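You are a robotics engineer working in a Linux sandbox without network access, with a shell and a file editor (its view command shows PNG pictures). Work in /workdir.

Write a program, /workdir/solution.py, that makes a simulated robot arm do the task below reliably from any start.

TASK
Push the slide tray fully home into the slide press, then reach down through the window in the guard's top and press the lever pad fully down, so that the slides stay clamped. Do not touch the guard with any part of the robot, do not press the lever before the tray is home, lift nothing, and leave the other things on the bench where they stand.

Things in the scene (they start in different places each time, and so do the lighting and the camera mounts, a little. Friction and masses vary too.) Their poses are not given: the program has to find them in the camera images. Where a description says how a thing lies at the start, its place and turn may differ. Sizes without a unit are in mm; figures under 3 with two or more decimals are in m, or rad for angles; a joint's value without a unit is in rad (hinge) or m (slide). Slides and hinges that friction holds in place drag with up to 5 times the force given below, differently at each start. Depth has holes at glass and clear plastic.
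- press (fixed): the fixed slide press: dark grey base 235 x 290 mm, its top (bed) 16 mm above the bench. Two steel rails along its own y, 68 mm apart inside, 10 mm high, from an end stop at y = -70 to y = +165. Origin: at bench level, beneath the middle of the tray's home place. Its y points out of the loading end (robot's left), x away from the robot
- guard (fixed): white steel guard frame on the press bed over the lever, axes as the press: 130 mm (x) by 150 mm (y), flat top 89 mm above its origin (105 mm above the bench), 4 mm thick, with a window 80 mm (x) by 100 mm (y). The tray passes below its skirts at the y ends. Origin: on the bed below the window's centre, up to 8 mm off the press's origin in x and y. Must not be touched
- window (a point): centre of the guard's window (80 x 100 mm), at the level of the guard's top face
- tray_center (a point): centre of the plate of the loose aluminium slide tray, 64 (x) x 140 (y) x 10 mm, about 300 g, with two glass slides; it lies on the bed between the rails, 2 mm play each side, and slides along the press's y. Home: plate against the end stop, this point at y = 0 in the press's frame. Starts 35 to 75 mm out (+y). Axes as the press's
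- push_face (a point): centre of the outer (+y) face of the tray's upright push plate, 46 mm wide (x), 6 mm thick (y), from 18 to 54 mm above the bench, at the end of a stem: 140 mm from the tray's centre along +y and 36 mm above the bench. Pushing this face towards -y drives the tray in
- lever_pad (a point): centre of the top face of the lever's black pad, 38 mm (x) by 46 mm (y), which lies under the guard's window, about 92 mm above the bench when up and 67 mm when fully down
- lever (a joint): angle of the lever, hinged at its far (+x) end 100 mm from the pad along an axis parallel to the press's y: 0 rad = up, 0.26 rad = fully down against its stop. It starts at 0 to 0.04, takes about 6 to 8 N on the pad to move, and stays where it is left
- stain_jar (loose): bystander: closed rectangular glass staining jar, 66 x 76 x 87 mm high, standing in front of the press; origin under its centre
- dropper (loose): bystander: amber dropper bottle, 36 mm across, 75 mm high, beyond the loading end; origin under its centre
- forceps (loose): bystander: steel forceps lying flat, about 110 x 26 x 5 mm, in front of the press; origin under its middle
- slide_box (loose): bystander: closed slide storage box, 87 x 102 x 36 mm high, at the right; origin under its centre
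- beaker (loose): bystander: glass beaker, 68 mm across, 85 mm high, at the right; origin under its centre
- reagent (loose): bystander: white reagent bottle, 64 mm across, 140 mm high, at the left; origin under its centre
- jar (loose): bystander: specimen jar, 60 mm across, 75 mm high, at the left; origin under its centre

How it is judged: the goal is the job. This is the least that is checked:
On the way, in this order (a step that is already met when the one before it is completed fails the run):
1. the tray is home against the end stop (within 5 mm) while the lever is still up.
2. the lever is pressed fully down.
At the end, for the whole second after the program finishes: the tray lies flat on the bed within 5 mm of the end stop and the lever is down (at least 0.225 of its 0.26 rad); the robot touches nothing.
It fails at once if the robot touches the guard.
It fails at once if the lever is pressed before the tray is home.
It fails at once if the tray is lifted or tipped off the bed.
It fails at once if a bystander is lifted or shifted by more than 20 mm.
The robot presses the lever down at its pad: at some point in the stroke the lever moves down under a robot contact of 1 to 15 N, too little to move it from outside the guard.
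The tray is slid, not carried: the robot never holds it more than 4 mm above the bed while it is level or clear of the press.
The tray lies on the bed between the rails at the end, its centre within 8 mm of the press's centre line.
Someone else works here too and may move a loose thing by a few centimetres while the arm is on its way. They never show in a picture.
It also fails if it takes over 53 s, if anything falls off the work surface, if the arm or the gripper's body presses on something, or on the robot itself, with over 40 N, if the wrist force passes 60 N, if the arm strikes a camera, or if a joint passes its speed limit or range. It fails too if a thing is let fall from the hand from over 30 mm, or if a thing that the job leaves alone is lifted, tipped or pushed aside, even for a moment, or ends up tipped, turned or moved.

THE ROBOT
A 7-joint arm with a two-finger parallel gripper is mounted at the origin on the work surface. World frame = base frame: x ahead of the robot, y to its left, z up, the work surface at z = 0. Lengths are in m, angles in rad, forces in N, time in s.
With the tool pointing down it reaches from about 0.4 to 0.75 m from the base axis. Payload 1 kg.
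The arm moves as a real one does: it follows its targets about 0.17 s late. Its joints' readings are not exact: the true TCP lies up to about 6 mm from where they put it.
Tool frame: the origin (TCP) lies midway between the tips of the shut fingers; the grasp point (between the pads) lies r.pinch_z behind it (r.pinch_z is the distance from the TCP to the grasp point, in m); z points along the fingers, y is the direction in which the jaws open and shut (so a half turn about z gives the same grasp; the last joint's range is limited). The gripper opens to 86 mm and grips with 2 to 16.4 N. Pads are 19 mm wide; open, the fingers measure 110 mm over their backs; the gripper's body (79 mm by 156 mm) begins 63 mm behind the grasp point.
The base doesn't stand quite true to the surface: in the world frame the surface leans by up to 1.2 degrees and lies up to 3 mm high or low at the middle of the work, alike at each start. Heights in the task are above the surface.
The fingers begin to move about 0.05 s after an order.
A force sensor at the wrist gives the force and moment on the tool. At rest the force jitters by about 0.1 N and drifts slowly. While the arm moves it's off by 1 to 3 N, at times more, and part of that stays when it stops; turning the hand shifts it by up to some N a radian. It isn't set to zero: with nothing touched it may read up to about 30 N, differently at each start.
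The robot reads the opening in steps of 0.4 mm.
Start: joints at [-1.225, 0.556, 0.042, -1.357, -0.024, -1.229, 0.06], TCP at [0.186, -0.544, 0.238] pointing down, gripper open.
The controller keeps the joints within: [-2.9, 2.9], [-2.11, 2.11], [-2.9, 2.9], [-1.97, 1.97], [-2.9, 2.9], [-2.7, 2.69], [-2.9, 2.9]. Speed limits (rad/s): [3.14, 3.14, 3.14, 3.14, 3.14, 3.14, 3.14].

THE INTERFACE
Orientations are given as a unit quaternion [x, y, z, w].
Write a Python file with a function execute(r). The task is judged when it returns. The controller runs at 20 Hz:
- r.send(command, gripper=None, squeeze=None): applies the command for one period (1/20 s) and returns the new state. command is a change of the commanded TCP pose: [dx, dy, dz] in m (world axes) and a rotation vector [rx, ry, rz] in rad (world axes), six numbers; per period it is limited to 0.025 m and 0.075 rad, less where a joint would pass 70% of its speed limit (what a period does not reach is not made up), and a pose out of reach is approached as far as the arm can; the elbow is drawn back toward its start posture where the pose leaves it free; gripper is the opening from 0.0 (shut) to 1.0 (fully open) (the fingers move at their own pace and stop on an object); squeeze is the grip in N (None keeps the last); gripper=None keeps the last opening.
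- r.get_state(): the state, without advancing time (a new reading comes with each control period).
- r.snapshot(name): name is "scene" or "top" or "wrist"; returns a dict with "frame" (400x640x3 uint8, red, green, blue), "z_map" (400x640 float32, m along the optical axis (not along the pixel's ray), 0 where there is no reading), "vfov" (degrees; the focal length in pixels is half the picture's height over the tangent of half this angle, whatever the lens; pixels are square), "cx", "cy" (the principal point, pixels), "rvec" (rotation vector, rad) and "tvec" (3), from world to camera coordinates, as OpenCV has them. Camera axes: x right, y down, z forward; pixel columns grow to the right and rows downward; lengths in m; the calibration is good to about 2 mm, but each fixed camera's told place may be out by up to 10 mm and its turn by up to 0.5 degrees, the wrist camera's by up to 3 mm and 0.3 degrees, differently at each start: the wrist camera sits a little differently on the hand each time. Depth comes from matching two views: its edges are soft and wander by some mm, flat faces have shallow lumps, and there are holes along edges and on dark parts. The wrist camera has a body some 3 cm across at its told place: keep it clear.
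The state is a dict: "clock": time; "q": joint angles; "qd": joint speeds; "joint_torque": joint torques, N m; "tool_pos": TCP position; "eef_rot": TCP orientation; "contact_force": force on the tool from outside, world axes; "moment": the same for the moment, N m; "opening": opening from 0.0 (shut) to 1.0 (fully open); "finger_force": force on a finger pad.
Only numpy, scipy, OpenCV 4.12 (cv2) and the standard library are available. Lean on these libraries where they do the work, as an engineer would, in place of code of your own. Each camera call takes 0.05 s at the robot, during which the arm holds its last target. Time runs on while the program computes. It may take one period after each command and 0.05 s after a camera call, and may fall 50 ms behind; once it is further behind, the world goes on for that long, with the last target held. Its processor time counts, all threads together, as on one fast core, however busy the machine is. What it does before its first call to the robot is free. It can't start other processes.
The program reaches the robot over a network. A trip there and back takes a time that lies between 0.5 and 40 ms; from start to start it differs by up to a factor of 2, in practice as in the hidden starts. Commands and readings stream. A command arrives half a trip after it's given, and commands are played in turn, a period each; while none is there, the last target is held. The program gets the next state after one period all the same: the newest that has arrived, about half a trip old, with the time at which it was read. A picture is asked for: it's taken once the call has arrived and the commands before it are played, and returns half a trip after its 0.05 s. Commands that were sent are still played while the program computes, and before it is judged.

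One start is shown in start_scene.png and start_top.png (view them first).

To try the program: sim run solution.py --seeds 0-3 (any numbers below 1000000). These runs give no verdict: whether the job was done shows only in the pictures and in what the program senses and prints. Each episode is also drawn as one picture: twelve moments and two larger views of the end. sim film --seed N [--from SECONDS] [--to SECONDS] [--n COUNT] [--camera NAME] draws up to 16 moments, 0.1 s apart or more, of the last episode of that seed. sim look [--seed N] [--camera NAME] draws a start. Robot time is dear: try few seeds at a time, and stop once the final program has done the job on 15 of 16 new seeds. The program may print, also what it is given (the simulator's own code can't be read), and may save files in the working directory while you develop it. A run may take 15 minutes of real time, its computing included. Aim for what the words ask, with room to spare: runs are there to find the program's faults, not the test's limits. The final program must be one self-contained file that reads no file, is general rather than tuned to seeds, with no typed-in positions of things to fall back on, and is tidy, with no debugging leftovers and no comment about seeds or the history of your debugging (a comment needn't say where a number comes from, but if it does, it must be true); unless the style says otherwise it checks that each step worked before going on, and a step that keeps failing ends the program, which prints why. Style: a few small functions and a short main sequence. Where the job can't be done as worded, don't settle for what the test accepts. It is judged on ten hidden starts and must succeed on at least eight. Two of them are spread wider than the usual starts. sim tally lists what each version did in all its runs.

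View /workdir/start_scene.png

View /workdir/start_top.png

```bash
cd /workdir; ls -la; sim --help; sim run --help; sim look --help; sim film --help; python3 -c "import cv2,scipy,numpy;print(cv2.__version__,scipy.__version__,numpy.__version__)"; python3 -c "import matplotlib"; nproc
```

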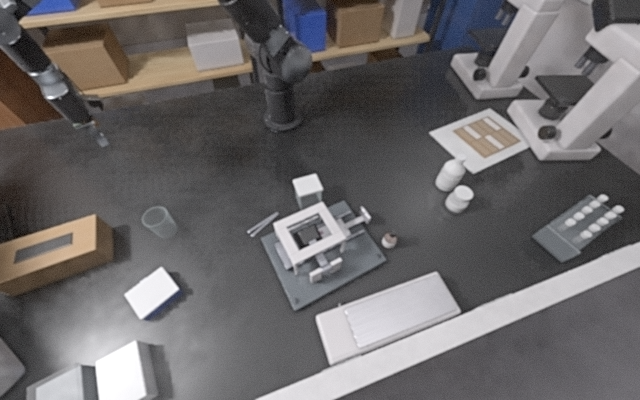

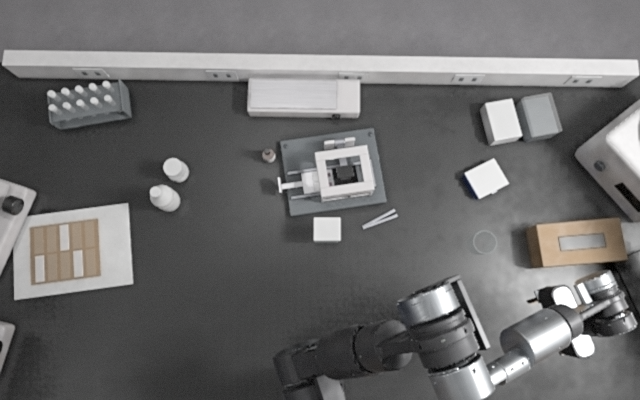

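```text
total 700
drwxr-xr-x  3 agent agent   4096 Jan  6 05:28 .
drwxr-xr-x 23 root  root    4096 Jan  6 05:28 ..
drwxr-xr-x  2 agent agent   4096 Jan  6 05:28 pics
-rw-r--r--  1 agent agent 389035 Jan  1  1970 start_scene.png
-rw-r--r--  1 agent agent 311742 Jan  1  1970 start_top.png
usage: sim [-h] {run,look,film,tally} ...

positional arguments:
  {run,look,film,tally}

options:
  -h, --help            show this help message and exit
usage: sim run [-h] [--seeds SEEDS] [--film] program

positional arguments:
  program

options:
  -h, --help     show this help message and exit
  --seeds SEEDS
  --film
usage: sim look [-h] [--seed SEED] [--camera CAMERA]

options:
  -h, --help       show this help message and exit
  --seed SEED
  --camera CAMERA
usage: sim film [-h] [--seed SEED] [--from START] [--to STOP] [--n N]
                [--camera CAMERA]

options:
  -h, --help       show this help message and exit
  --seed SEED
  --from START
  --to STOP
  --n N
  --camera CAMERA
4.12.0 1.16.1 2.3.5
4
Traceback (most recent call last):
  File "<string>", line 1, in <module>
    import matplotlib
ModuleNotFoundError: No module named 'matplotlib'
```

```bash
cd /workdir; mkdir -p data; cat > probe0.py <<'E'
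import numpy as np, pickle, time
def execute(r):
    s=r.get_state(); print(s, r.pinch_z, [a for a in dir(r) if not a.startswith('_')])
    d={'s':s}
    for n in ('scene','top','wrist'):
        d[n]=r.snapshot(n); print(n,{k:v for k,v in d[n].items() if k not in('frame','z_map')})
    pickle.dump(d,open('data/p0_%d.pkl'%int(time.time()*1000%1e8),'wb'))
E
sim run probe0.py --seeds 0-2; ls data pics
```

```text
seed 0: ran (1.55 s)
  peaks (forces smoothed over 0.04 s; joint_speed as a share of its limit): {'wrist_N': 0.11, 'joint_speed': 0.0}
  printed:
    {'clock': 0.0, 'q': array([-1.2252008 ,  0.55586511,  0.04368314, -1.35714192, -0.02152891,
           -1.22935767,  0.06033176]), 'qd': array([-0.00812968, -0.00131812, -0.00536083,  0.00179966, -0.0021837 ,
            0.0020132 ,  0.00046866]), 'joint_torque': array([ -0.47784434, -40.02626713,  -1.77377645,  12.57358408,
            -0.65427107,  -0.08088969,   0.06323478]), 'tool_pos': array([ 0.18707207, -0.5436673 ,  0.23820131]), 'eef_rot': array([ 8.13527765e-01, -5.81524422e-01,  6.27282754e-04, -1.23631079e-03]), 'contact_force': array([  6.24950497,  12.06010296, -20.20376912]), 'moment': array([ 0.39285364, -0.01901691,  0.10872456]), 'finger_force': 0.0, 'opening': 0.9988543371522095} 0.0115 ['Unreachable', 'get_state', 'pinch_z', 'send', 'snapshot']
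    scene {'vfov': 72.00142830923465, 'cx': 320.784896799039, 'cy': 198.43028499328403, 'rvec': array([ 2.12904829,  1.54976035, -0.44205991]), 'tvec': array([-0.13412844, -0.34918003,  1.125611  ])}
    top {'vfov': 43.31207899915878, 'cx': 319.76504794783983, 'cy': 197.00258258061763, 'rvec': array([ 2.08137692, -2.13687271,  0.21408115]), 'tvec': array([-0.02041154,  0.51010282,  1.40322484])}
    wrist {'vfov': 53.57931610684804, 'cx': 325.5898093928218, 'cy': 203.42614597157248, 'rvec': array([-0.50616323,  3.03315475,  0.40805497]), 'tvec': array([0.01158547, 0.52078453, 0.53935857])}
seed 1: ran (1.56 s)
  peaks (forces smoothed over 0.04 s; joint_speed as a share of its limit): {'wrist_N': 0.11, 'joint_speed': 0.0}
  printed:
    {'clock': 0.0, 'q': array([-1.22518136,  0.55588293,  0.04365602, -1.35716128, -0.02152342,
           -1.22930624,  0.06029332]), 'qd': array([-0.00787788, -0.00067864, -0.00207559,  0.00328931, -0.00196756,
            0.00070616,  0.00096198]), 'joint_torque': array([ -0.46864787, -39.95783666,  -1.74087943,  12.65504292,
            -0.59331407,  -0.05460759,   0.06216334]), 'tool_pos': array([ 0.18707308, -0.54367172,  0.23818587]), 'eef_rot': array([ 8.13537460e-01, -5.81510870e-01,  6.30911071e-04, -1.22920271e-03]), 'contact_force': array([  1.8093634 , -11.46262945,  -5.20888105]), 'moment': array([ 0.02904553, -0.01143887,  0.02280199]), 'finger_force': 0.0, 'opening': 0.9988543371522095} 0.0115 ['Unreachable', 'get_state', 'pinch_z', 'send', 'snapshot']
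    scene {'vfov': 72.00142830923465, 'cx': 320.784896799039, 'cy': 198.43028499328403, 'rvec': array([ 2.1396981 ,  1.46505984, -0.44102358]), 'tvec': array([-0.17205746, -0.33693288,  1.10336828])}
    top {'vfov': 43.31207899915878, 'cx': 319.76504794783983, 'cy': 197.00258258061763, 'rvec': array([ 2.06095654, -2.14230667,  0.21160022]), 'tvec': array([0.00758631, 0.50058094, 1.42200961])}
    wrist {'vfov': 53.57931610684804, 'cx': 325.5898093928218, 'cy': 203.42614597157248, 'rvec': array([-0.50609086,  3.03315205,  0.40803858]), 'tvec': array([0.01157292, 0.52078551, 0.53936355])}
seed 2: ran (1.55 s)
  peaks (forces smoothed over 0.04 s; joint_speed as a share of its limit): {'wrist_N': 0.11, 'joint_speed': 0.0}
  printed:
    {'clock': 0.0, 'q': array([-1.22515518,  0.55588359,  0.04366852, -1.35714373, -0.02154458,
           -1.22929063,  0.06030628]), 'qd': array([-5.33434524e-03,  8.39463029e-06, -2.90282790e-03,  5.44319685e-04,
           -2.18012286e-03, -1.72453425e-04,  4.29708143e-04]), 'joint_torque': array([-4.79078857e-01, -4.00206481e+01, -1.84315420e+00,  1.25728377e+01,
           -6.35523813e-01, -7.62454145e-02, -1.07836100e-02]), 'tool_pos': array([ 0.18709261, -0.54367974,  0.23819153]), 'eef_rot': array([ 8.13546344e-01, -5.81498460e-01,  6.41192615e-04, -1.21481779e-03]), 'contact_force': array([ -0.46682524,  -4.39643792, -17.32911564]), 'moment': array([ 0.09981712, -0.25837884,  0.06186812]), 'finger_force': 0.0, 'opening': 0.9988543371522095} 0.0115 ['Unreachable', 'get_state', 'pinch_z', 'send', 'snapshot']
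    scene {'vfov': 72.00142830923465, 'cx': 320.784896799039, 'cy': 198.43028499328403, 'rvec': array([ 2.11739633,  1.57438405, -0.4686693 ]), 'tvec': array([-0.1155901 , -0.36874308,  1.12280826])}
    top {'vfov': 43.31207899915878, 'cx': 319.76504794783983, 'cy': 197.00258258061763, 'rvec': array([ 2.01607864, -2.20058198,  0.23092794]), 'tvec': array([0.01420036, 0.51612612, 1.42875993])}
    wrist {'vfov': 53.57931610684804, 'cx': 325.5898093928218, 'cy': 203.42614597157248, 'rvec': array([-0.50616323,  3.03315475,  0.40805497]), 'tvec': array([0.01158794, 0.52077888, 0.53936392])}
3 run
data:
p0_13367299.pkl
p0_13367321.pkl

pics:
```

```bash
cd /workdir; ls data pics; cat > v.py <<'E'
import numpy as np,pickle,cv2,glob
from scipy.spatial.transform import Rotation as Rot
def cloud(p):
    z=p['z_map'];h,w=z.shape;f=h/2/np.tan(np.radians(p['vfov'])/2)
    u,v=np.meshgrid(np.arange(w),np.arange(h))
    c=np.dstack([(u-p['cx'])/f*z,(v-p['cy'])/f*z,z])
    R=cv2.Rodrigues(np.array(p['rvec']))[0]
    P=(c-p['tvec'])@R; P[z==0]=np.nan; return P
def hm(p,lo=-.01,hi=.13):
    P=cloud(p); im=cv2.applyColorMap(np.clip(np.nan_to_num((P[...,2]-lo)/(hi-lo))*255,0,255).astype('u1'),cv2.COLORMAP_TURBO); im[p['z_map']==0]=0; return im
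if __name__=='__main__':
    d=pickle.load(open(sorted(glob.glob('data/p0*'))[0],'rb'))
    s=d['s'];Rt=Rot.from_quat(s['eef_rot']).as_matrix();print(Rt)
    for n in('scene','top','wrist'):
        R=cv2.Rodrigues(d[n]['rvec'])[0];c=-R.T@d[n]['tvec'];print(n,c,R.T)
    print('cam in tool',Rt.T@(c-s['tool_pos']),Rt.T@R.T)
    cv2.imwrite('pics/a.png',np.vstack([np.hstack([d[n]['frame'][...,::-1],hm(d[n])]) for n in('scene','top','wrist')]))
E
python3 v.py; for s in 3 4 5 6; do sim look --seed $s --camera top; done
```

View /workdir/pics/a.png

```text
data:
p0_13367299.pkl
p0_13367321.pkl

pics:
[[ 3.23718261e-01 -9.46150334e-01  2.45610916e-03]
 [-9.46153450e-01 -3.23716131e-01  1.23091611e-03]
 [-3.69549530e-04 -2.72232618e-03 -9.99996226e-01]]
scene [ 0.91686271 -0.15480027  0.73853272] [[ 2.87895999e-01  8.01842192e-01 -5.23607670e-01]
 [ 9.57661665e-01 -2.41149346e-01  1.57261334e-01]
 [-1.68874415e-04 -5.46713903e-01 -8.37319461e-01]]
top [ 0.20090757 -0.0111015   1.50580731] [[-0.08678757 -0.97343253  0.2118892 ]
 [-0.99621329  0.08590991 -0.01336282]
 [-0.00519558 -0.21224656 -0.97720234]]
wrist [ 0.21835732 -0.60650137  0.38305943] [[-0.94599012 -0.31376801 -0.08156181]
 [-0.32416746  0.91217782  0.25069319]
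 [-0.00426063  0.26359296 -0.96462459]]
cam in tool [ 0.06950633 -0.00963913 -0.1448679 ] [[ 4.79458515e-04 -9.64730042e-01 -2.63240793e-01]
 [ 9.99998702e-01  8.67448473e-04 -1.35767601e-03]
 [ 1.53813866e-03 -2.63239801e-01  9.64729206e-01]]
picture: /workdir/pics/look_1.png
picture: /workdir/pics/look_2.png
picture: /workdir/pics/look_3.png
picture: /workdir/pics/look_4.png
```

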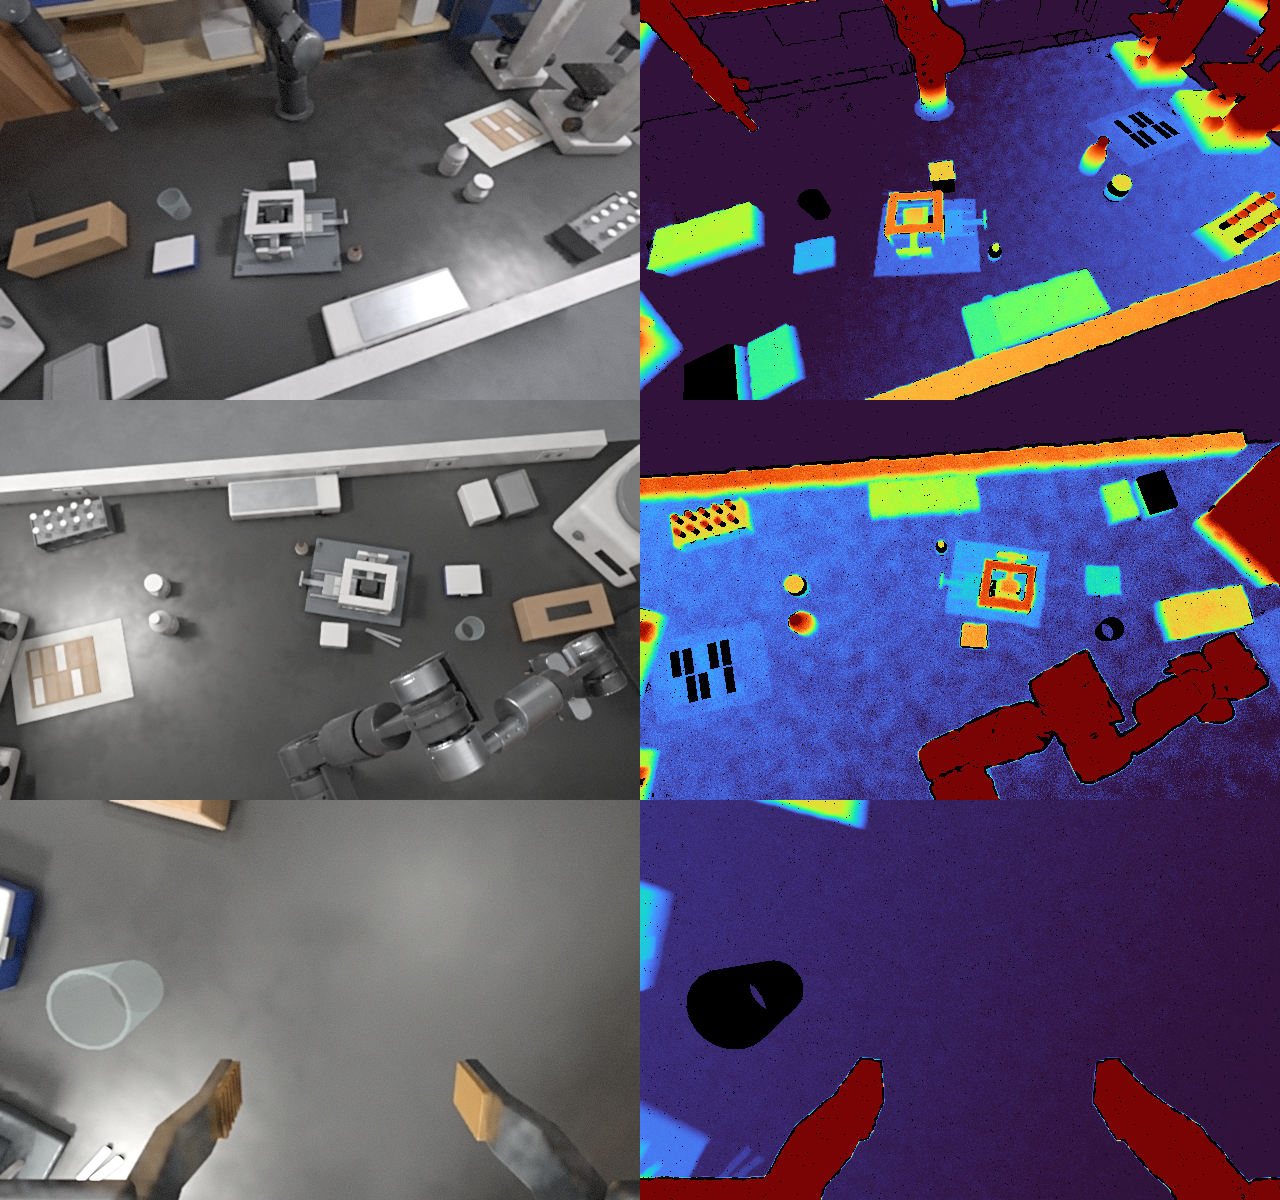

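```bash
cd /workdir; python3 -c "
import cv2,numpy as np
I=[cv2.imread('pics/look_%d.png'%i) for i in (1,2,3,4)];print(I[0].shape)
cv2.imwrite('pics/a.png',np.vstack([np.hstack(I[:2]),np.hstack(I[2:])]))
a=cv2.imread('start_scene.png')[150:330,230:420];b=cv2.imread('start_top.png')[90:270,240:430]
cv2.imwrite('pics/b.png',cv2.resize(np.hstack([a,b]),None,fx=4,fy=4,interpolation=cv2.INTER_CUBIC))"; ls data
```

View /workdir/pics/a.png

View /workdir/pics/b.png

```text
(400, 640, 3)
p0_13367299.pkl
p0_13367321.pkl
```

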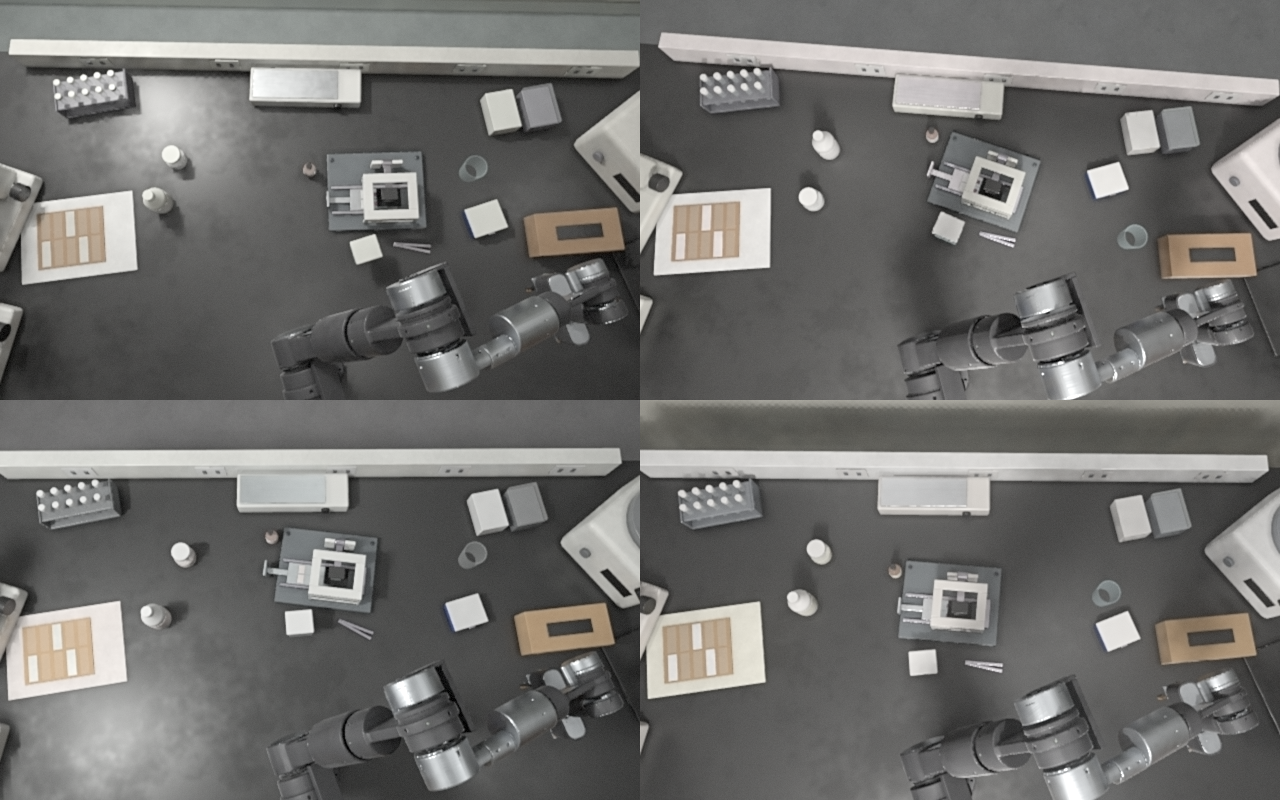

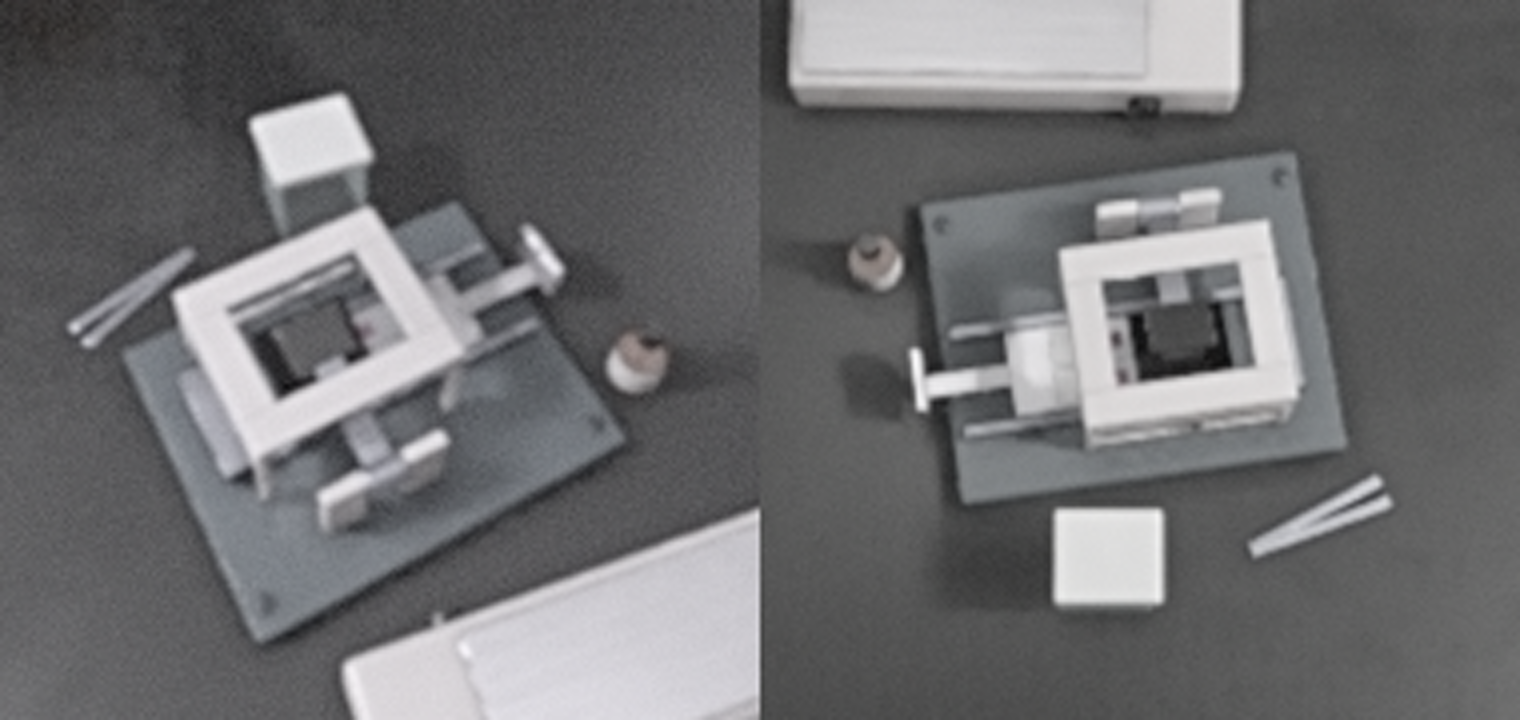

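```bash
cd /workdir; cat > probe1.py <<'E'
import numpy as np, pickle, cv2, time
from scipy.spatial.transform import Rotation as Rot
DT=.05
def cloud(p):
    z=p['z_map'];h,w=z.shape;f=h/2/np.tan(np.radians(p['vfov'])/2)
    v,u=np.nonzero(z); d=z[v,u]
    c=np.c_[(u-p['cx'])/f*d,(v-p['cy'])/f*d,d]
    return (c-p['tvec'])@Rot.from_rotvec(p['rvec']).as_matrix()
def bench(P):
    P=P[::11]; P=P[(abs(P[:,2])<.04)&(P[:,0]>.2)&(P[:,0]<.8)&(abs(P[:,1])<.5)]
    A=np.c_[P[:,:2],np.ones(len(P))]; c=np.array([0,0,np.median(P[:,2])])
    for tol in (.015,.01,.006,.005,.004):
        k=abs(P[:,2]-A@c)<tol; c=np.linalg.lstsq(A[k],P[k,2],rcond=None)[0]
    return c
def coarse(p):
    P=cloud(p);c=bench(P);h=P[:,2]-P[:,:2]@c[:2]-c[2]
    Q=P[abs(h-.105)<.009]; cell=.004
    xs=np.arange(.2,.95,cell);ys=np.arange(-.5,.5,cell)
    G=(np.histogram2d(Q[:,0],Q[:,1],[xs,ys])[0]>0).astype('f4')
    g=np.arange(-30,31)*cell;X,Y=np.meshgrid(g,g,indexing='ij');best=(-9,)
    for yaw in np.radians(np.arange(-60,61,3)):
        x=abs(X*np.cos(yaw)+Y*np.sin(yaw));y=abs(-X*np.sin(yaw)+Y*np.cos(yaw))
        ring=(x<.065)&(y<.075)&~((x<.04)&(y<.05));off=(x<.08)&(y<.09)&~ring
        S=cv2.filter2D(G,-1,(ring/ring.sum()-off/off.sum()).astype('f4'))
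        i,j=np.unravel_index(S.argmax(),S.shape)
        if S[i,j]>best[0]:best=(S[i,j],xs[i]+cell/2,ys[j]+cell/2,yaw)
    return best,c
def down(yaw): return Rot.from_euler('z',yaw)*Rot.from_euler('x',np.pi)
def move(r,pos,rot,v=.25,w=.8,g=None):
    for k in range(2):
        s=r.get_state();dp=pos-s['tool_pos'];dr=(rot*Rot.from_quat(s['eef_rot']).inv()).as_rotvec()
        n=int(max(np.linalg.norm(dp)/v,np.linalg.norm(dr)/w,.15)*1.5/DT)+1
        t=np.linspace(0,1,n+1)
        for a in np.diff(t*t*(3-2*t)): r.send(np.r_[dp,dr]*a,gripper=g)
        for _ in range(8): s=r.send(np.zeros(6))
        print(k,round(s['clock'],2),np.round((pos-s['tool_pos'])*1e3,1),np.round((rot*Rot.from_quat(s['eef_rot']).inv()).as_rotvec(),4),s['q'].round(2),s['contact_force'].round(1))
def execute(r):
    D={'top':r.snapshot('top'),'scene':r.snapshot('scene')}
    (sc,x,y,yaw),c=coarse(D['top']);print(sc,x,y,yaw,c,r.get_state()['clock'],coarse(D['scene']))
    D['coarse']=(x,y,yaw,c)
    R=Rot.from_euler('z',yaw)
    def at(a,b,z): return np.array([x,y,0])+R.apply([a,b,z])
    for i,(p,w) in enumerate([(at(0,.08,.27),-np.pi/2),(at(0,.22,.17),-np.pi/2),(at(0,.03,.17),-np.pi/2),(at(0,0,.17),0),(at(0,.05,.22),0)]):
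        move(r,p,down(yaw+w),g=0.)
        D[i]=dict(s=r.get_state(),**{n:r.snapshot(n) for n in('wrist','scene','top')})
    pickle.dump(D,open('data/p1_%.0f_%.0f.pkl'%(x*1e3,y*1e3),'wb'))
E
sim run probe1.py --seeds 4; ls data pics
```

```text
seed 4: ran (17.53 s, 0.17 s of it while the program computed)
  peaks (forces smoothed over 0.04 s; joint_speed as a share of its limit): {'wrist_N': 1.25, 'joint_speed': 0.25}
  printed:
    0.7635372 0.5380000000000003 -0.10599999999999965 -0.2617993877991494 [ 0.00610587  0.00584433 -0.01578622] 0.2083 ((np.float32(0.84324336), np.float64(0.5420000000000003), np.float64(-0.10599999999999965), np.float64(-0.2617993877991494)), array([0.00459533, 0.00658654, 0.00162083]))
    0 4.56 [ 1.3 -0.1 -0.2] [-0.0008 -0.0026 -0.0008] [-0.05  0.49  0.07 -1.37 -0.03 -1.29  1.85] [-14.1  -0.6  -4.6]
    1 5.21 [ 0.3  0.4 -0.1] [ 0.0008 -0.001   0.0021] [-0.05  0.5   0.06 -1.36 -0.03 -1.29  1.85] [-14.   -0.5  -4.4]
    0 6.9 [-0.1  0.5 -0.4] [-0.0002  0.0006 -0.0002] [ 0.17  0.67  0.08 -1.36 -0.05 -1.12  2.09] [-13.6  -0.7  -4.3]
    1 7.55 [-0.1 -0.7  0.4] [ 0.0001  0.0001 -0.0001] [ 0.18  0.67  0.07 -1.36 -0.05 -1.12  2.09] [-14.   -0.8  -4.3]
    0 9.34 [-0.3 -1.2  0. ] [-0.0006 -0.     -0.0023] [-0.1   0.58  0.01 -1.53 -0.01 -1.03  1.74] [-14.   -0.6  -4. ]
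    1 9.99 [ 0.4  1.4 -0.1] [0.0006 0.     0.0019] [-0.1   0.58  0.01 -1.53 -0.01 -1.03  1.74] [-13.9  -0.7  -4.1]
    0 13.58 [ 0.5  0.2 -2.1] [ 0.0016  0.0028 -0.0001] [-0.29  0.53  0.2  -1.6  -0.12 -1.02  0.22] [-13.6  -1.   -4.2]
    1 14.23 [-0.9 -0.5  2.1] [-0.0013 -0.0018 -0.0005] [-0.26  0.55  0.16 -1.58 -0.1  -1.02  0.19] [-13.4  -1.2  -4. ]
    0 15.32 [0.6 0.  1.4] [-0.0007 -0.003  -0.0004] [-0.15  0.51  0.14 -1.49 -0.07 -1.15  0.26] [-13.2  -1.5  -4.6]
    1 15.97 [-0.3  0.  -2.1] [0.0007 0.0032 0.0008] [-0.13  0.51  0.11 -1.48 -0.06 -1.15  0.25] [-13.7  -1.3  -4.3]
seed 4 drawn, picture: /workdir/pics/film_4_4.png
1 run
data:
p0_13367299.pkl
p0_13367321.pkl
p1_538_-106.pkl

pics:
a.png
b.png
film_4_4.png
look_1.png
look_2.png
look_3.png
look_4.png
```

```bash
cd /workdir; python3 -c "
from v import *
D=pickle.load(open('data/p1_538_-106.pkl','rb'))
cv2.imwrite('pics/a.png',np.vstack([np.hstack([D[i]['wrist']['frame'][...,::-1],hm(D[i]['wrist'])]) for i in range(5)]))
cv2.imwrite('pics/b.png',np.hstack([cv2.resize(D[i]['scene']['frame'][0:300,180:440,::-1],None,fx=2.5,fy=2.5,interpolation=cv2.INTER_CUBIC) for i in (1,3)]))
"
```

View /workdir/pics/a.png

View /workdir/pics/b.png

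View /workdir/pics/film_4_4.png

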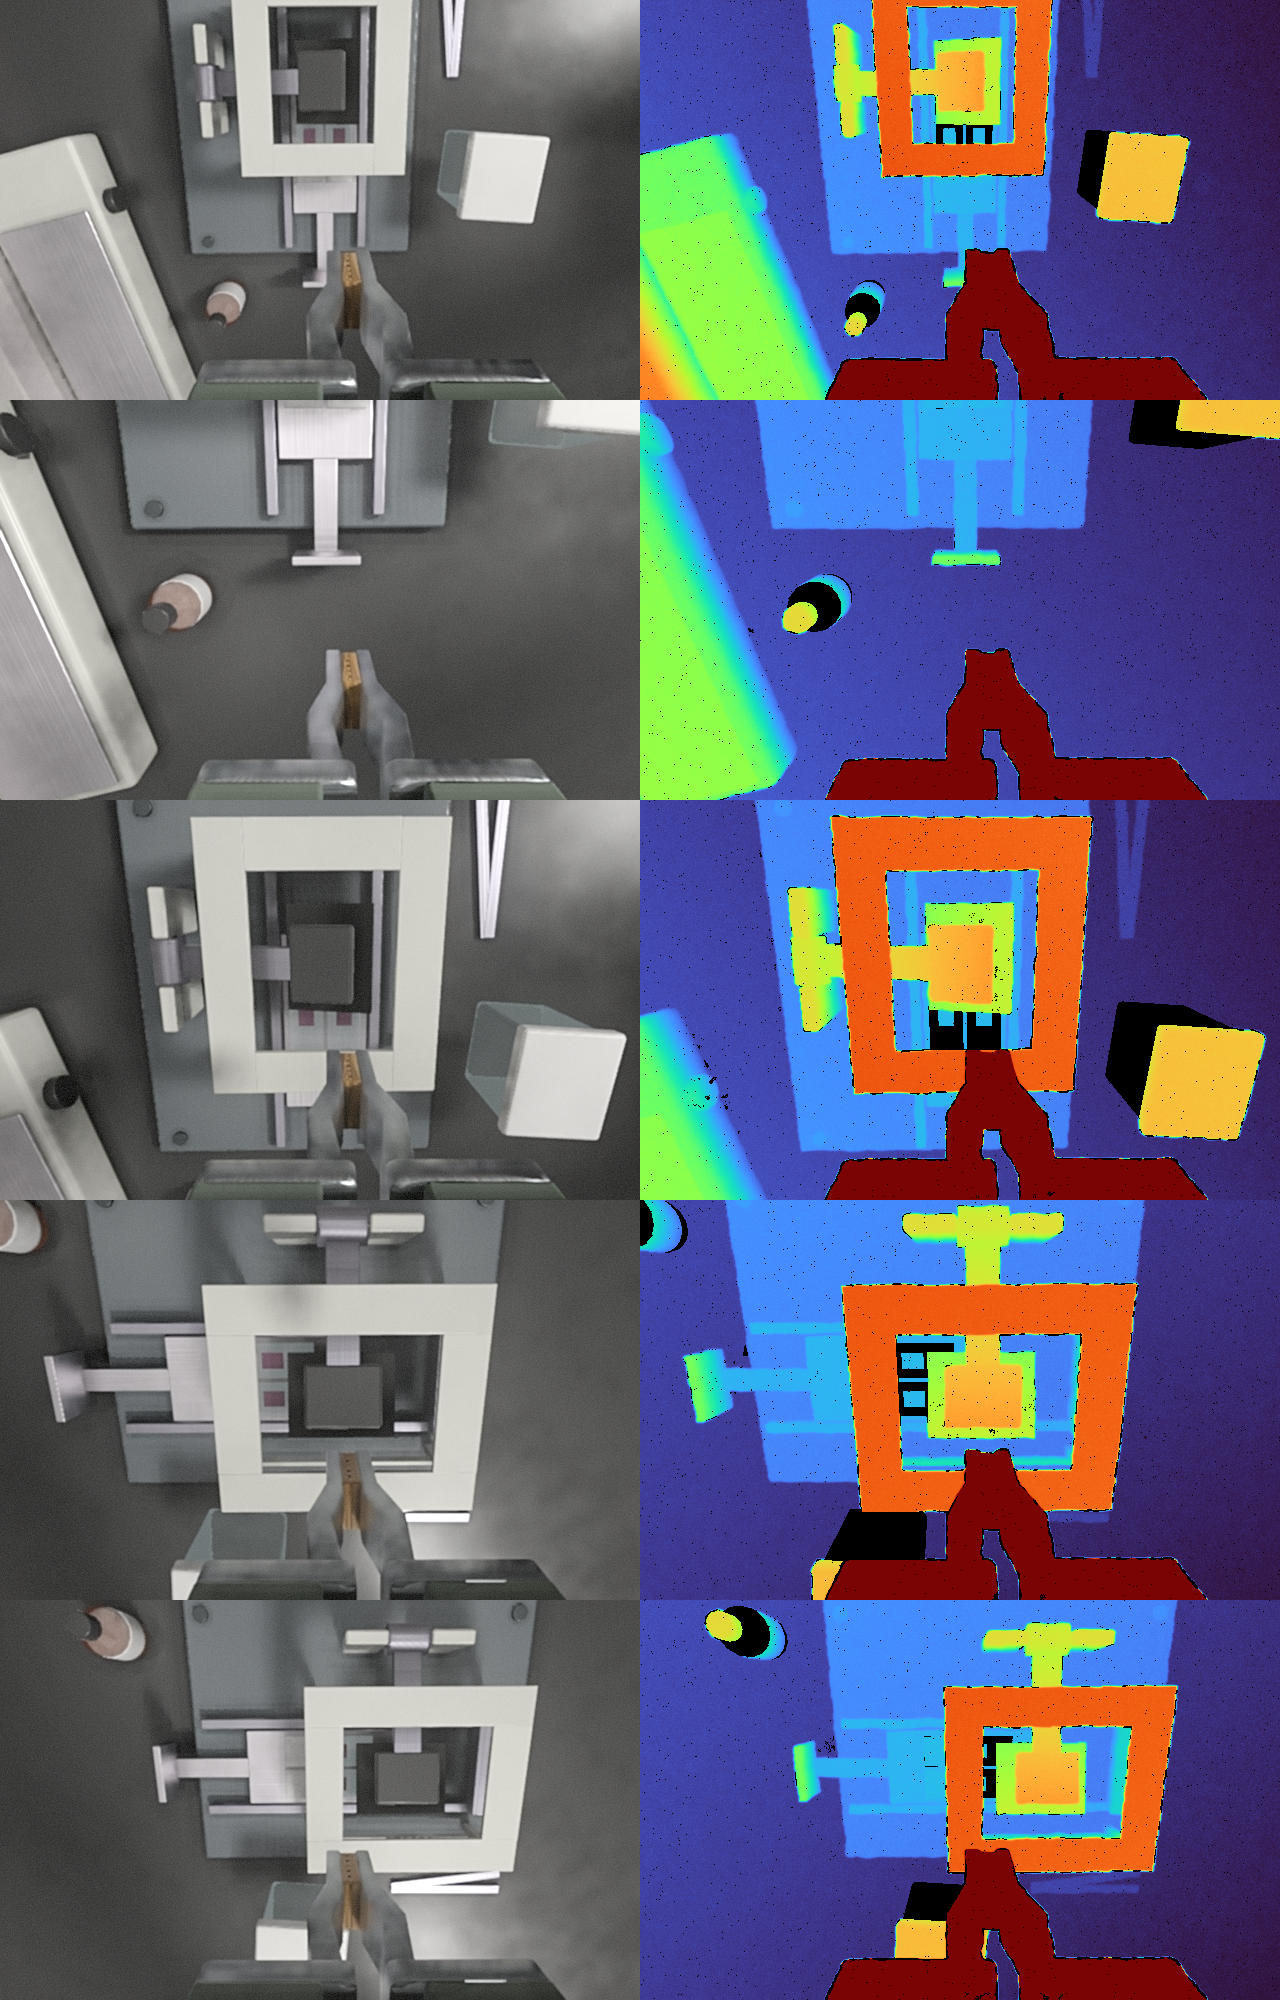

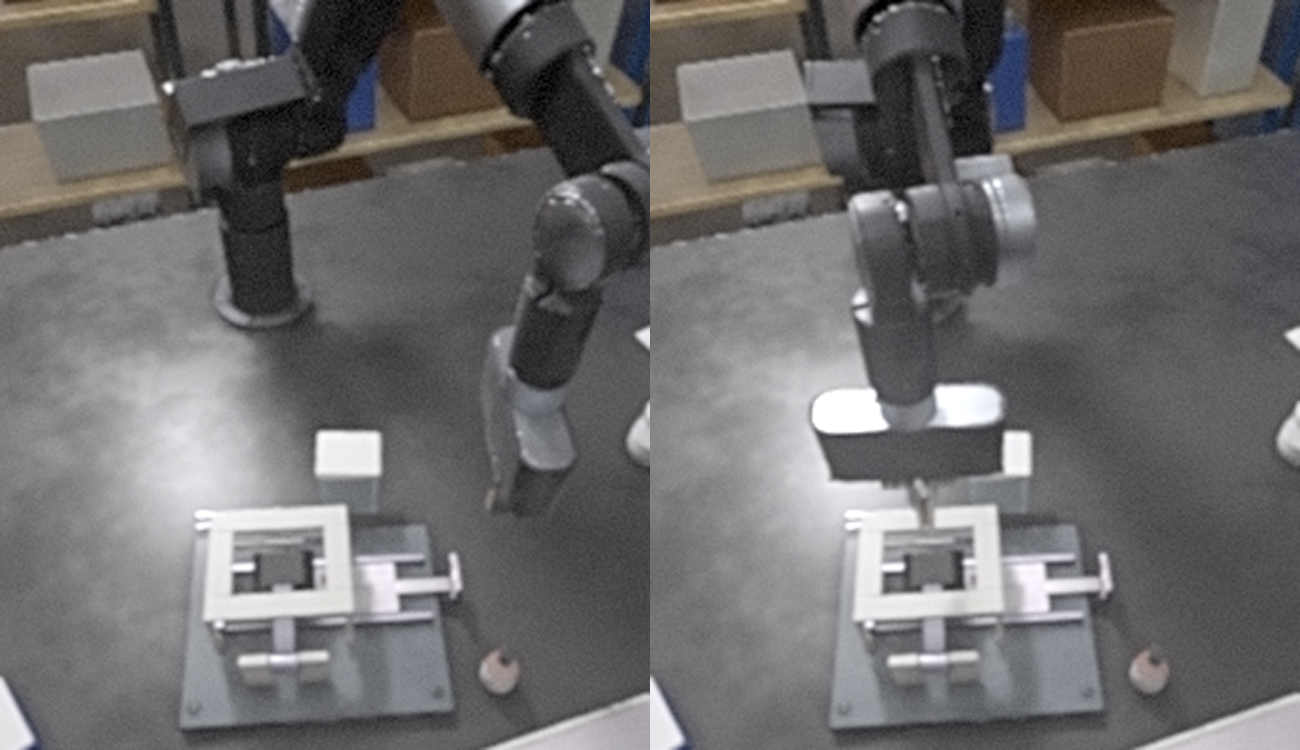

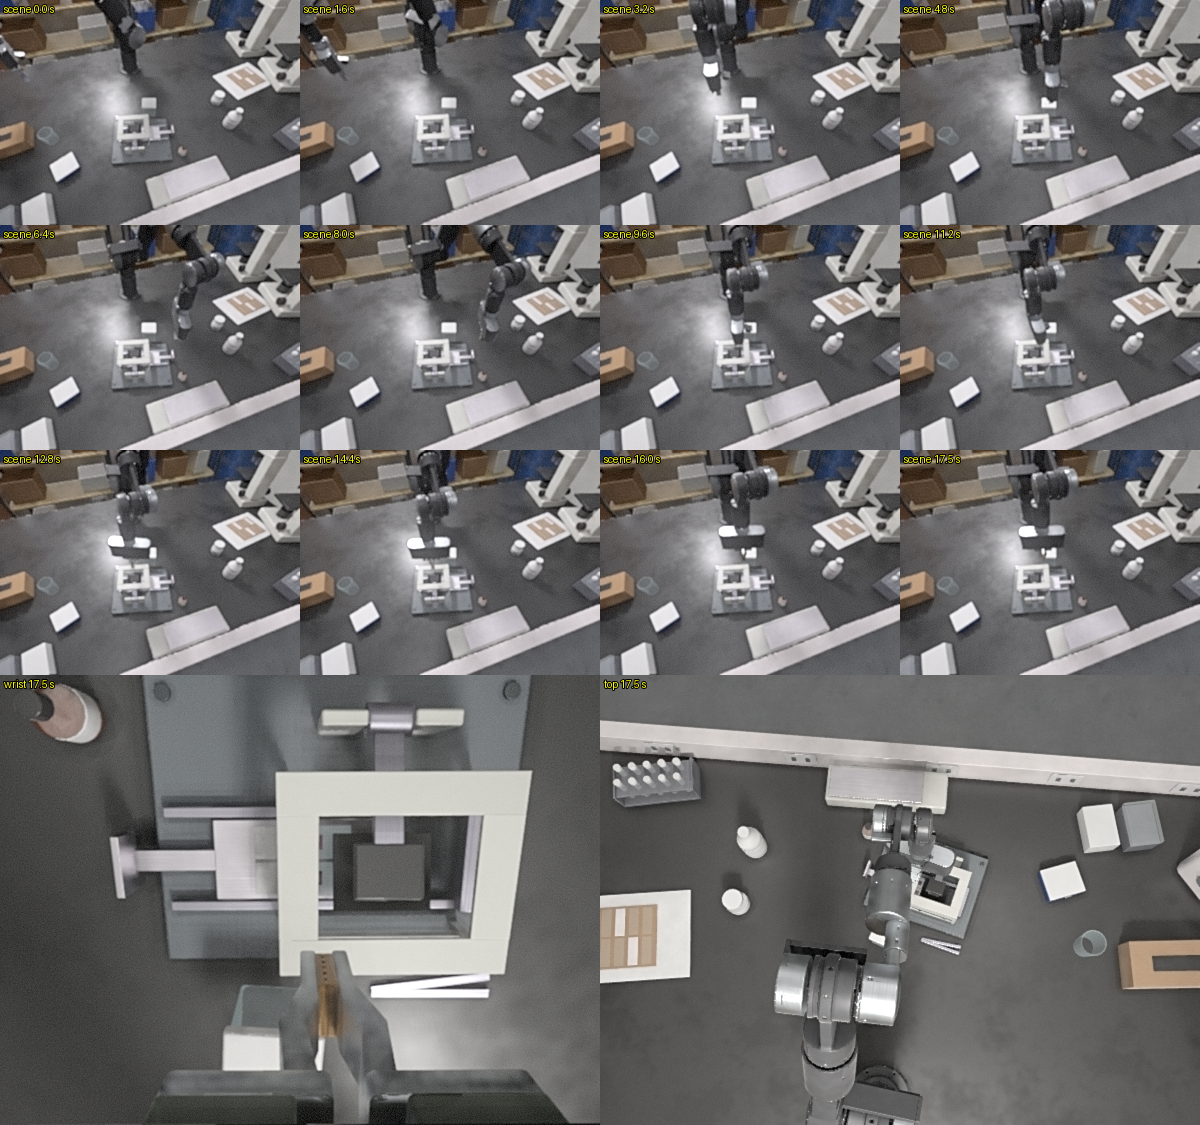

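```bash
cd /workdir; cat > m.py <<'E'
from probe1 import *
np.set_printoptions(precision=1,suppress=True,linewidth=150)
D=pickle.load(open('data/p1_538_-106.pkl','rb'))
d=D[1];s=d['s'];T=(cloud(d['wrist'])-s['tool_pos'])@Rot.from_quat(s['eef_rot']).as_matrix()*1e3
for z in range(5,-90,-5):
    k=(T[:,2]<z)&(T[:,2]>z-5)&(abs(T[:,0])<60)&(abs(T[:,1])<90)
    if k.sum()>5: print(z,k.sum(),'x',np.percentile(T[k,0],[1,50,99]),'y',np.percentile(T[k,1],[1,99]))
x,y,yaw,c=D['coarse']
for i in range(5):
    P=cloud(D[i]['wrist']); cc=bench(P[P[:,2]<.004]);print('plane',cc*1e3,'z at guard',(cc@[x,y,1])*1e3)
    L=Rot.from_euler('z',-yaw).apply(P-[x,y,0])*1e3; L[:,2]=(P[:,2]-P[:,:2]@cc[:2]-cc[2])*1e3
    def show(n,k):
        if k.sum()>20:
            r=cv2.minAreaRect(L[k,:2].astype('f4'))
            print('  ',n,k.sum(),np.percentile(L[k],[1,50,99],axis=0).T.tolist().__repr__()[:0],np.percentile(L[k],1,axis=0),np.median(L[k],axis=0),np.percentile(L[k],99,axis=0),np.array([*r[0],*r[1],r[2]]))
    show('guard',(abs(L[:,2]-105)<4)&(abs(L[:,0])<80)&(abs(L[:,1])<90))
    k=(abs(L[:,2]-105)<4)&(abs(L[:,0])<80)&(abs(L[:,1])<90)
    if k.sum()>100: print('   gplane',np.linalg.lstsq(np.c_[P[k,:2],np.ones(k.sum())],P[k,2],rcond=None)[0]*1e3)
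    show('pad',(abs(L[:,2]-91)<5)&(abs(L[:,0])<35)&(abs(L[:,1])<40))
    show('plate',(abs(L[:,2]-52)<6)&(abs(L[:,0])<40)&(abs(L[:,1]-190)<70))
    show('stem',(abs(L[:,2]-26)<3)&(abs(L[:,0])<20)&(abs(L[:,1]-160)<12))
    if i==3:
        for a in range(-35,120,5):
            k=(abs(L[:,0]-a)<1)&(abs(L[:,1])<6)
            if k.any(): print(a,np.percentile(L[k,2],[10,90]),end='; ')
        print()
E
python3 m.py
```

```text
5 48 x [-40.1   8.8  10.6] y [-36.6  78. ]
0 184 x [-34.2  10.2  11.2] y [-17.1  29.3]
-5 246 x [-29.2  10.2  11.2] y [-9.1 10.1]
-10 264 x [-31.5  10.3  11.3] y [-10.8  15.3]
-15 317 x [-23.4  10.2  11.4] y [-15.2  20. ]
-20 559 x [-18.3   9.7  11.2] y [-13.8  11.1]
-25 869 x [-12.6   5.2  11.2] y [-11.9   7.9]
-30 597 x [-16.2  10.2  11.5] y [-14.7  16.6]
-35 865 x [-11.5   8.   11.3] y [-14.9  25.7]
-40 933 x [-8.5  9.3 11.4] y [-15.1  16.6]
-45 782 x [-8.5 10.3 11.5] y [-14.3  40.8]
-50 611 x [-7.6 10.6 11.5] y [-14.3  39.1]
-55 710 x [ 0.3 10.6 11.5] y [-14.2  42. ]
-60 789 x [-2.5 10.7 11.6] y [-25.2  16.5]
-65 291 x [ 3.4 11.1 13.6] y [-35.3  40. ]
-70 208 x [ 4.8 14.8 17.1] y [-37.8  42.2]
-75 1354 x [11.  19.7 20.5] y [-34.5  32.3]
-80 6802 x [15.8 19.9 20.9] y [-32.1  29.8]
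-85 4506 x [17.4 19.9 21. ] y [-32.4  30.1]
plane [ 18.6   6.  -12.9] z at guard -3.557512293821726
   guard 14427  [-51.2 -56.3 102.6] [ 14.   15.7 104.8] [ 75.6  70.  106.6] [ 12.2   7.4 129.8 128.5   0.2]
   gplane [19.9  6.1 91.1]
   pad 2526  [-29.5 -23.   86.1] [11.5 -1.7 89.8] [30.5 21.3 94.2] [ 1.5 -1.8 63.2 74.1  0.5]
   plate 133  [ 12.5 187.2  46.4] [ 21.8 190.6  52.3] [ 31.8 221.4  55.3] [ 29.3 208.9  53.6  17.8  67.1]
   stem 257  [  3.1 148.5  23.1] [ 11.5 157.5  25.1] [ 18.9 170.9  26.9] [  0.1 159.2  37.7  23.1   3. ]
plane [ 18.8   7.4 -13.6] z at guard -4.29867536948939
   plate 609  [-12.2 189.8  46.4] [  9.5 192.2  53.4] [ 31.6 196.2  55.1] [  9.9 193.2  45.9   7.3   0.1]
   stem 739  [  2.4 148.3  23.2] [ 10.3 160.   24.9] [ 18.1 171.4  26.6] [ 10.3 160.1  15.9  23.7   0.3]
plane [ 18.4   5.2 -12.8] z at guard -3.4518657385187517
   guard 35832  [-52.2 -77.6 102.8] [ 18.8 -27.1 104.8] [ 74.9  68.8 106.4] [ 11.2  -3.4 131.1 152.2   0.4]
   gplane [19.5  4.6 91.4]
   pad 4407  [-30.7 -24.3  86.1] [10.1 -3.  89.9] [28.9 20.5 94.2] [-0.7 -0.6 78.9 62.9 88.9]
plane [ 13.9   6.9 -10.3] z at guard -3.494678530267344
   guard 32927  [-52.3 -75.2 103. ] [ 35.1   2.  104.9] [ 74.7  71.8 106.5] [  8.2  -2.1 134.8 152.1   0.4]
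   gplane [14.7  6.2 94.1]
   pad 4213  [ -7.  -21.6  86.1] [10.9  0.4 89.8] [29.  22.2 94. ] [-1.8 -2.  64.7 57.4  1.6]
   plate 953  [-13.7 190.4  46.1] [  9.7 191.9  52.6] [ 30.6 201.1  55.3] [  7.3 195.9  12.1  47.4  88.9]
   stem 652  [  1.7 148.1  23.2] [  9.6 160.2  24.9] [ 16.9 171.8  26.5] [  9.  160.   16.2  23.9   0.2]
-35 [58.3 58.3]; -30 [ 43.4 113.8]; -25 [182.4 182.4]; -20 [68.8 71.1]; -15 [ 69.4 183.8]; -10 [ 80.4 213.5]; -5 [ 93.1 216.6]; 0 [ 92.2 216.4]; 5 [ 91.4 218.7]; 10 [172.8 221.1]; 15 [ 88.3 252.1]; 20 [248.4 255.9]; 25 [85.8 87.3]; 30 [83.9 86.4]; 35 [82.3 84.1]; 40 [81.1 83. ]; 45 [80.2 81.8]; 50 [ 96.1 104.4]; 55 [104. 106.]; 60 [104.1 106. ]; 65 [104.  105.8]; 70 [104.1 105.9]; 75 [ 92.9 105.5]; 80 [72. 74.]; 85 [71.  72.5]; 90 [69.8 71.3]; 95 [68.7 70.4]; 100 [67.6 69.3]; 105 [71.2 73. ]; 110 [72.  73.7]; 115 [70.2 72.1]; 
plane [ 14.    7.3 -10.3] z at guard -3.565850025980333
   guard 21823  [-51.7 -74.7 102.7] [ 30.1  -7.  104.9] [ 74.7  71.9 106.6] [ 10.8  -2.2 129.9 150.7   0.3]
   gplane [14.8  6.8 94.1]
   pad 2855  [-32.6 -22.1  86.1] [10.4  1.1 89.8] [28.8 22.9 94.3] [-1.8 -1.4 75.  65.6 89.5]
   plate 552  [-13.  191.1  46.3] [  9.9 192.8  52.8] [ 31.3 199.8  55.3] [  8.7 195.7  45.8  10.    0.8]
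   stem 472  [  1.5 148.5  23.4] [  9.6 160.2  25. ] [ 16.9 171.6  26.8] [  9.2 160.   23.9  15.6  89.4]
```

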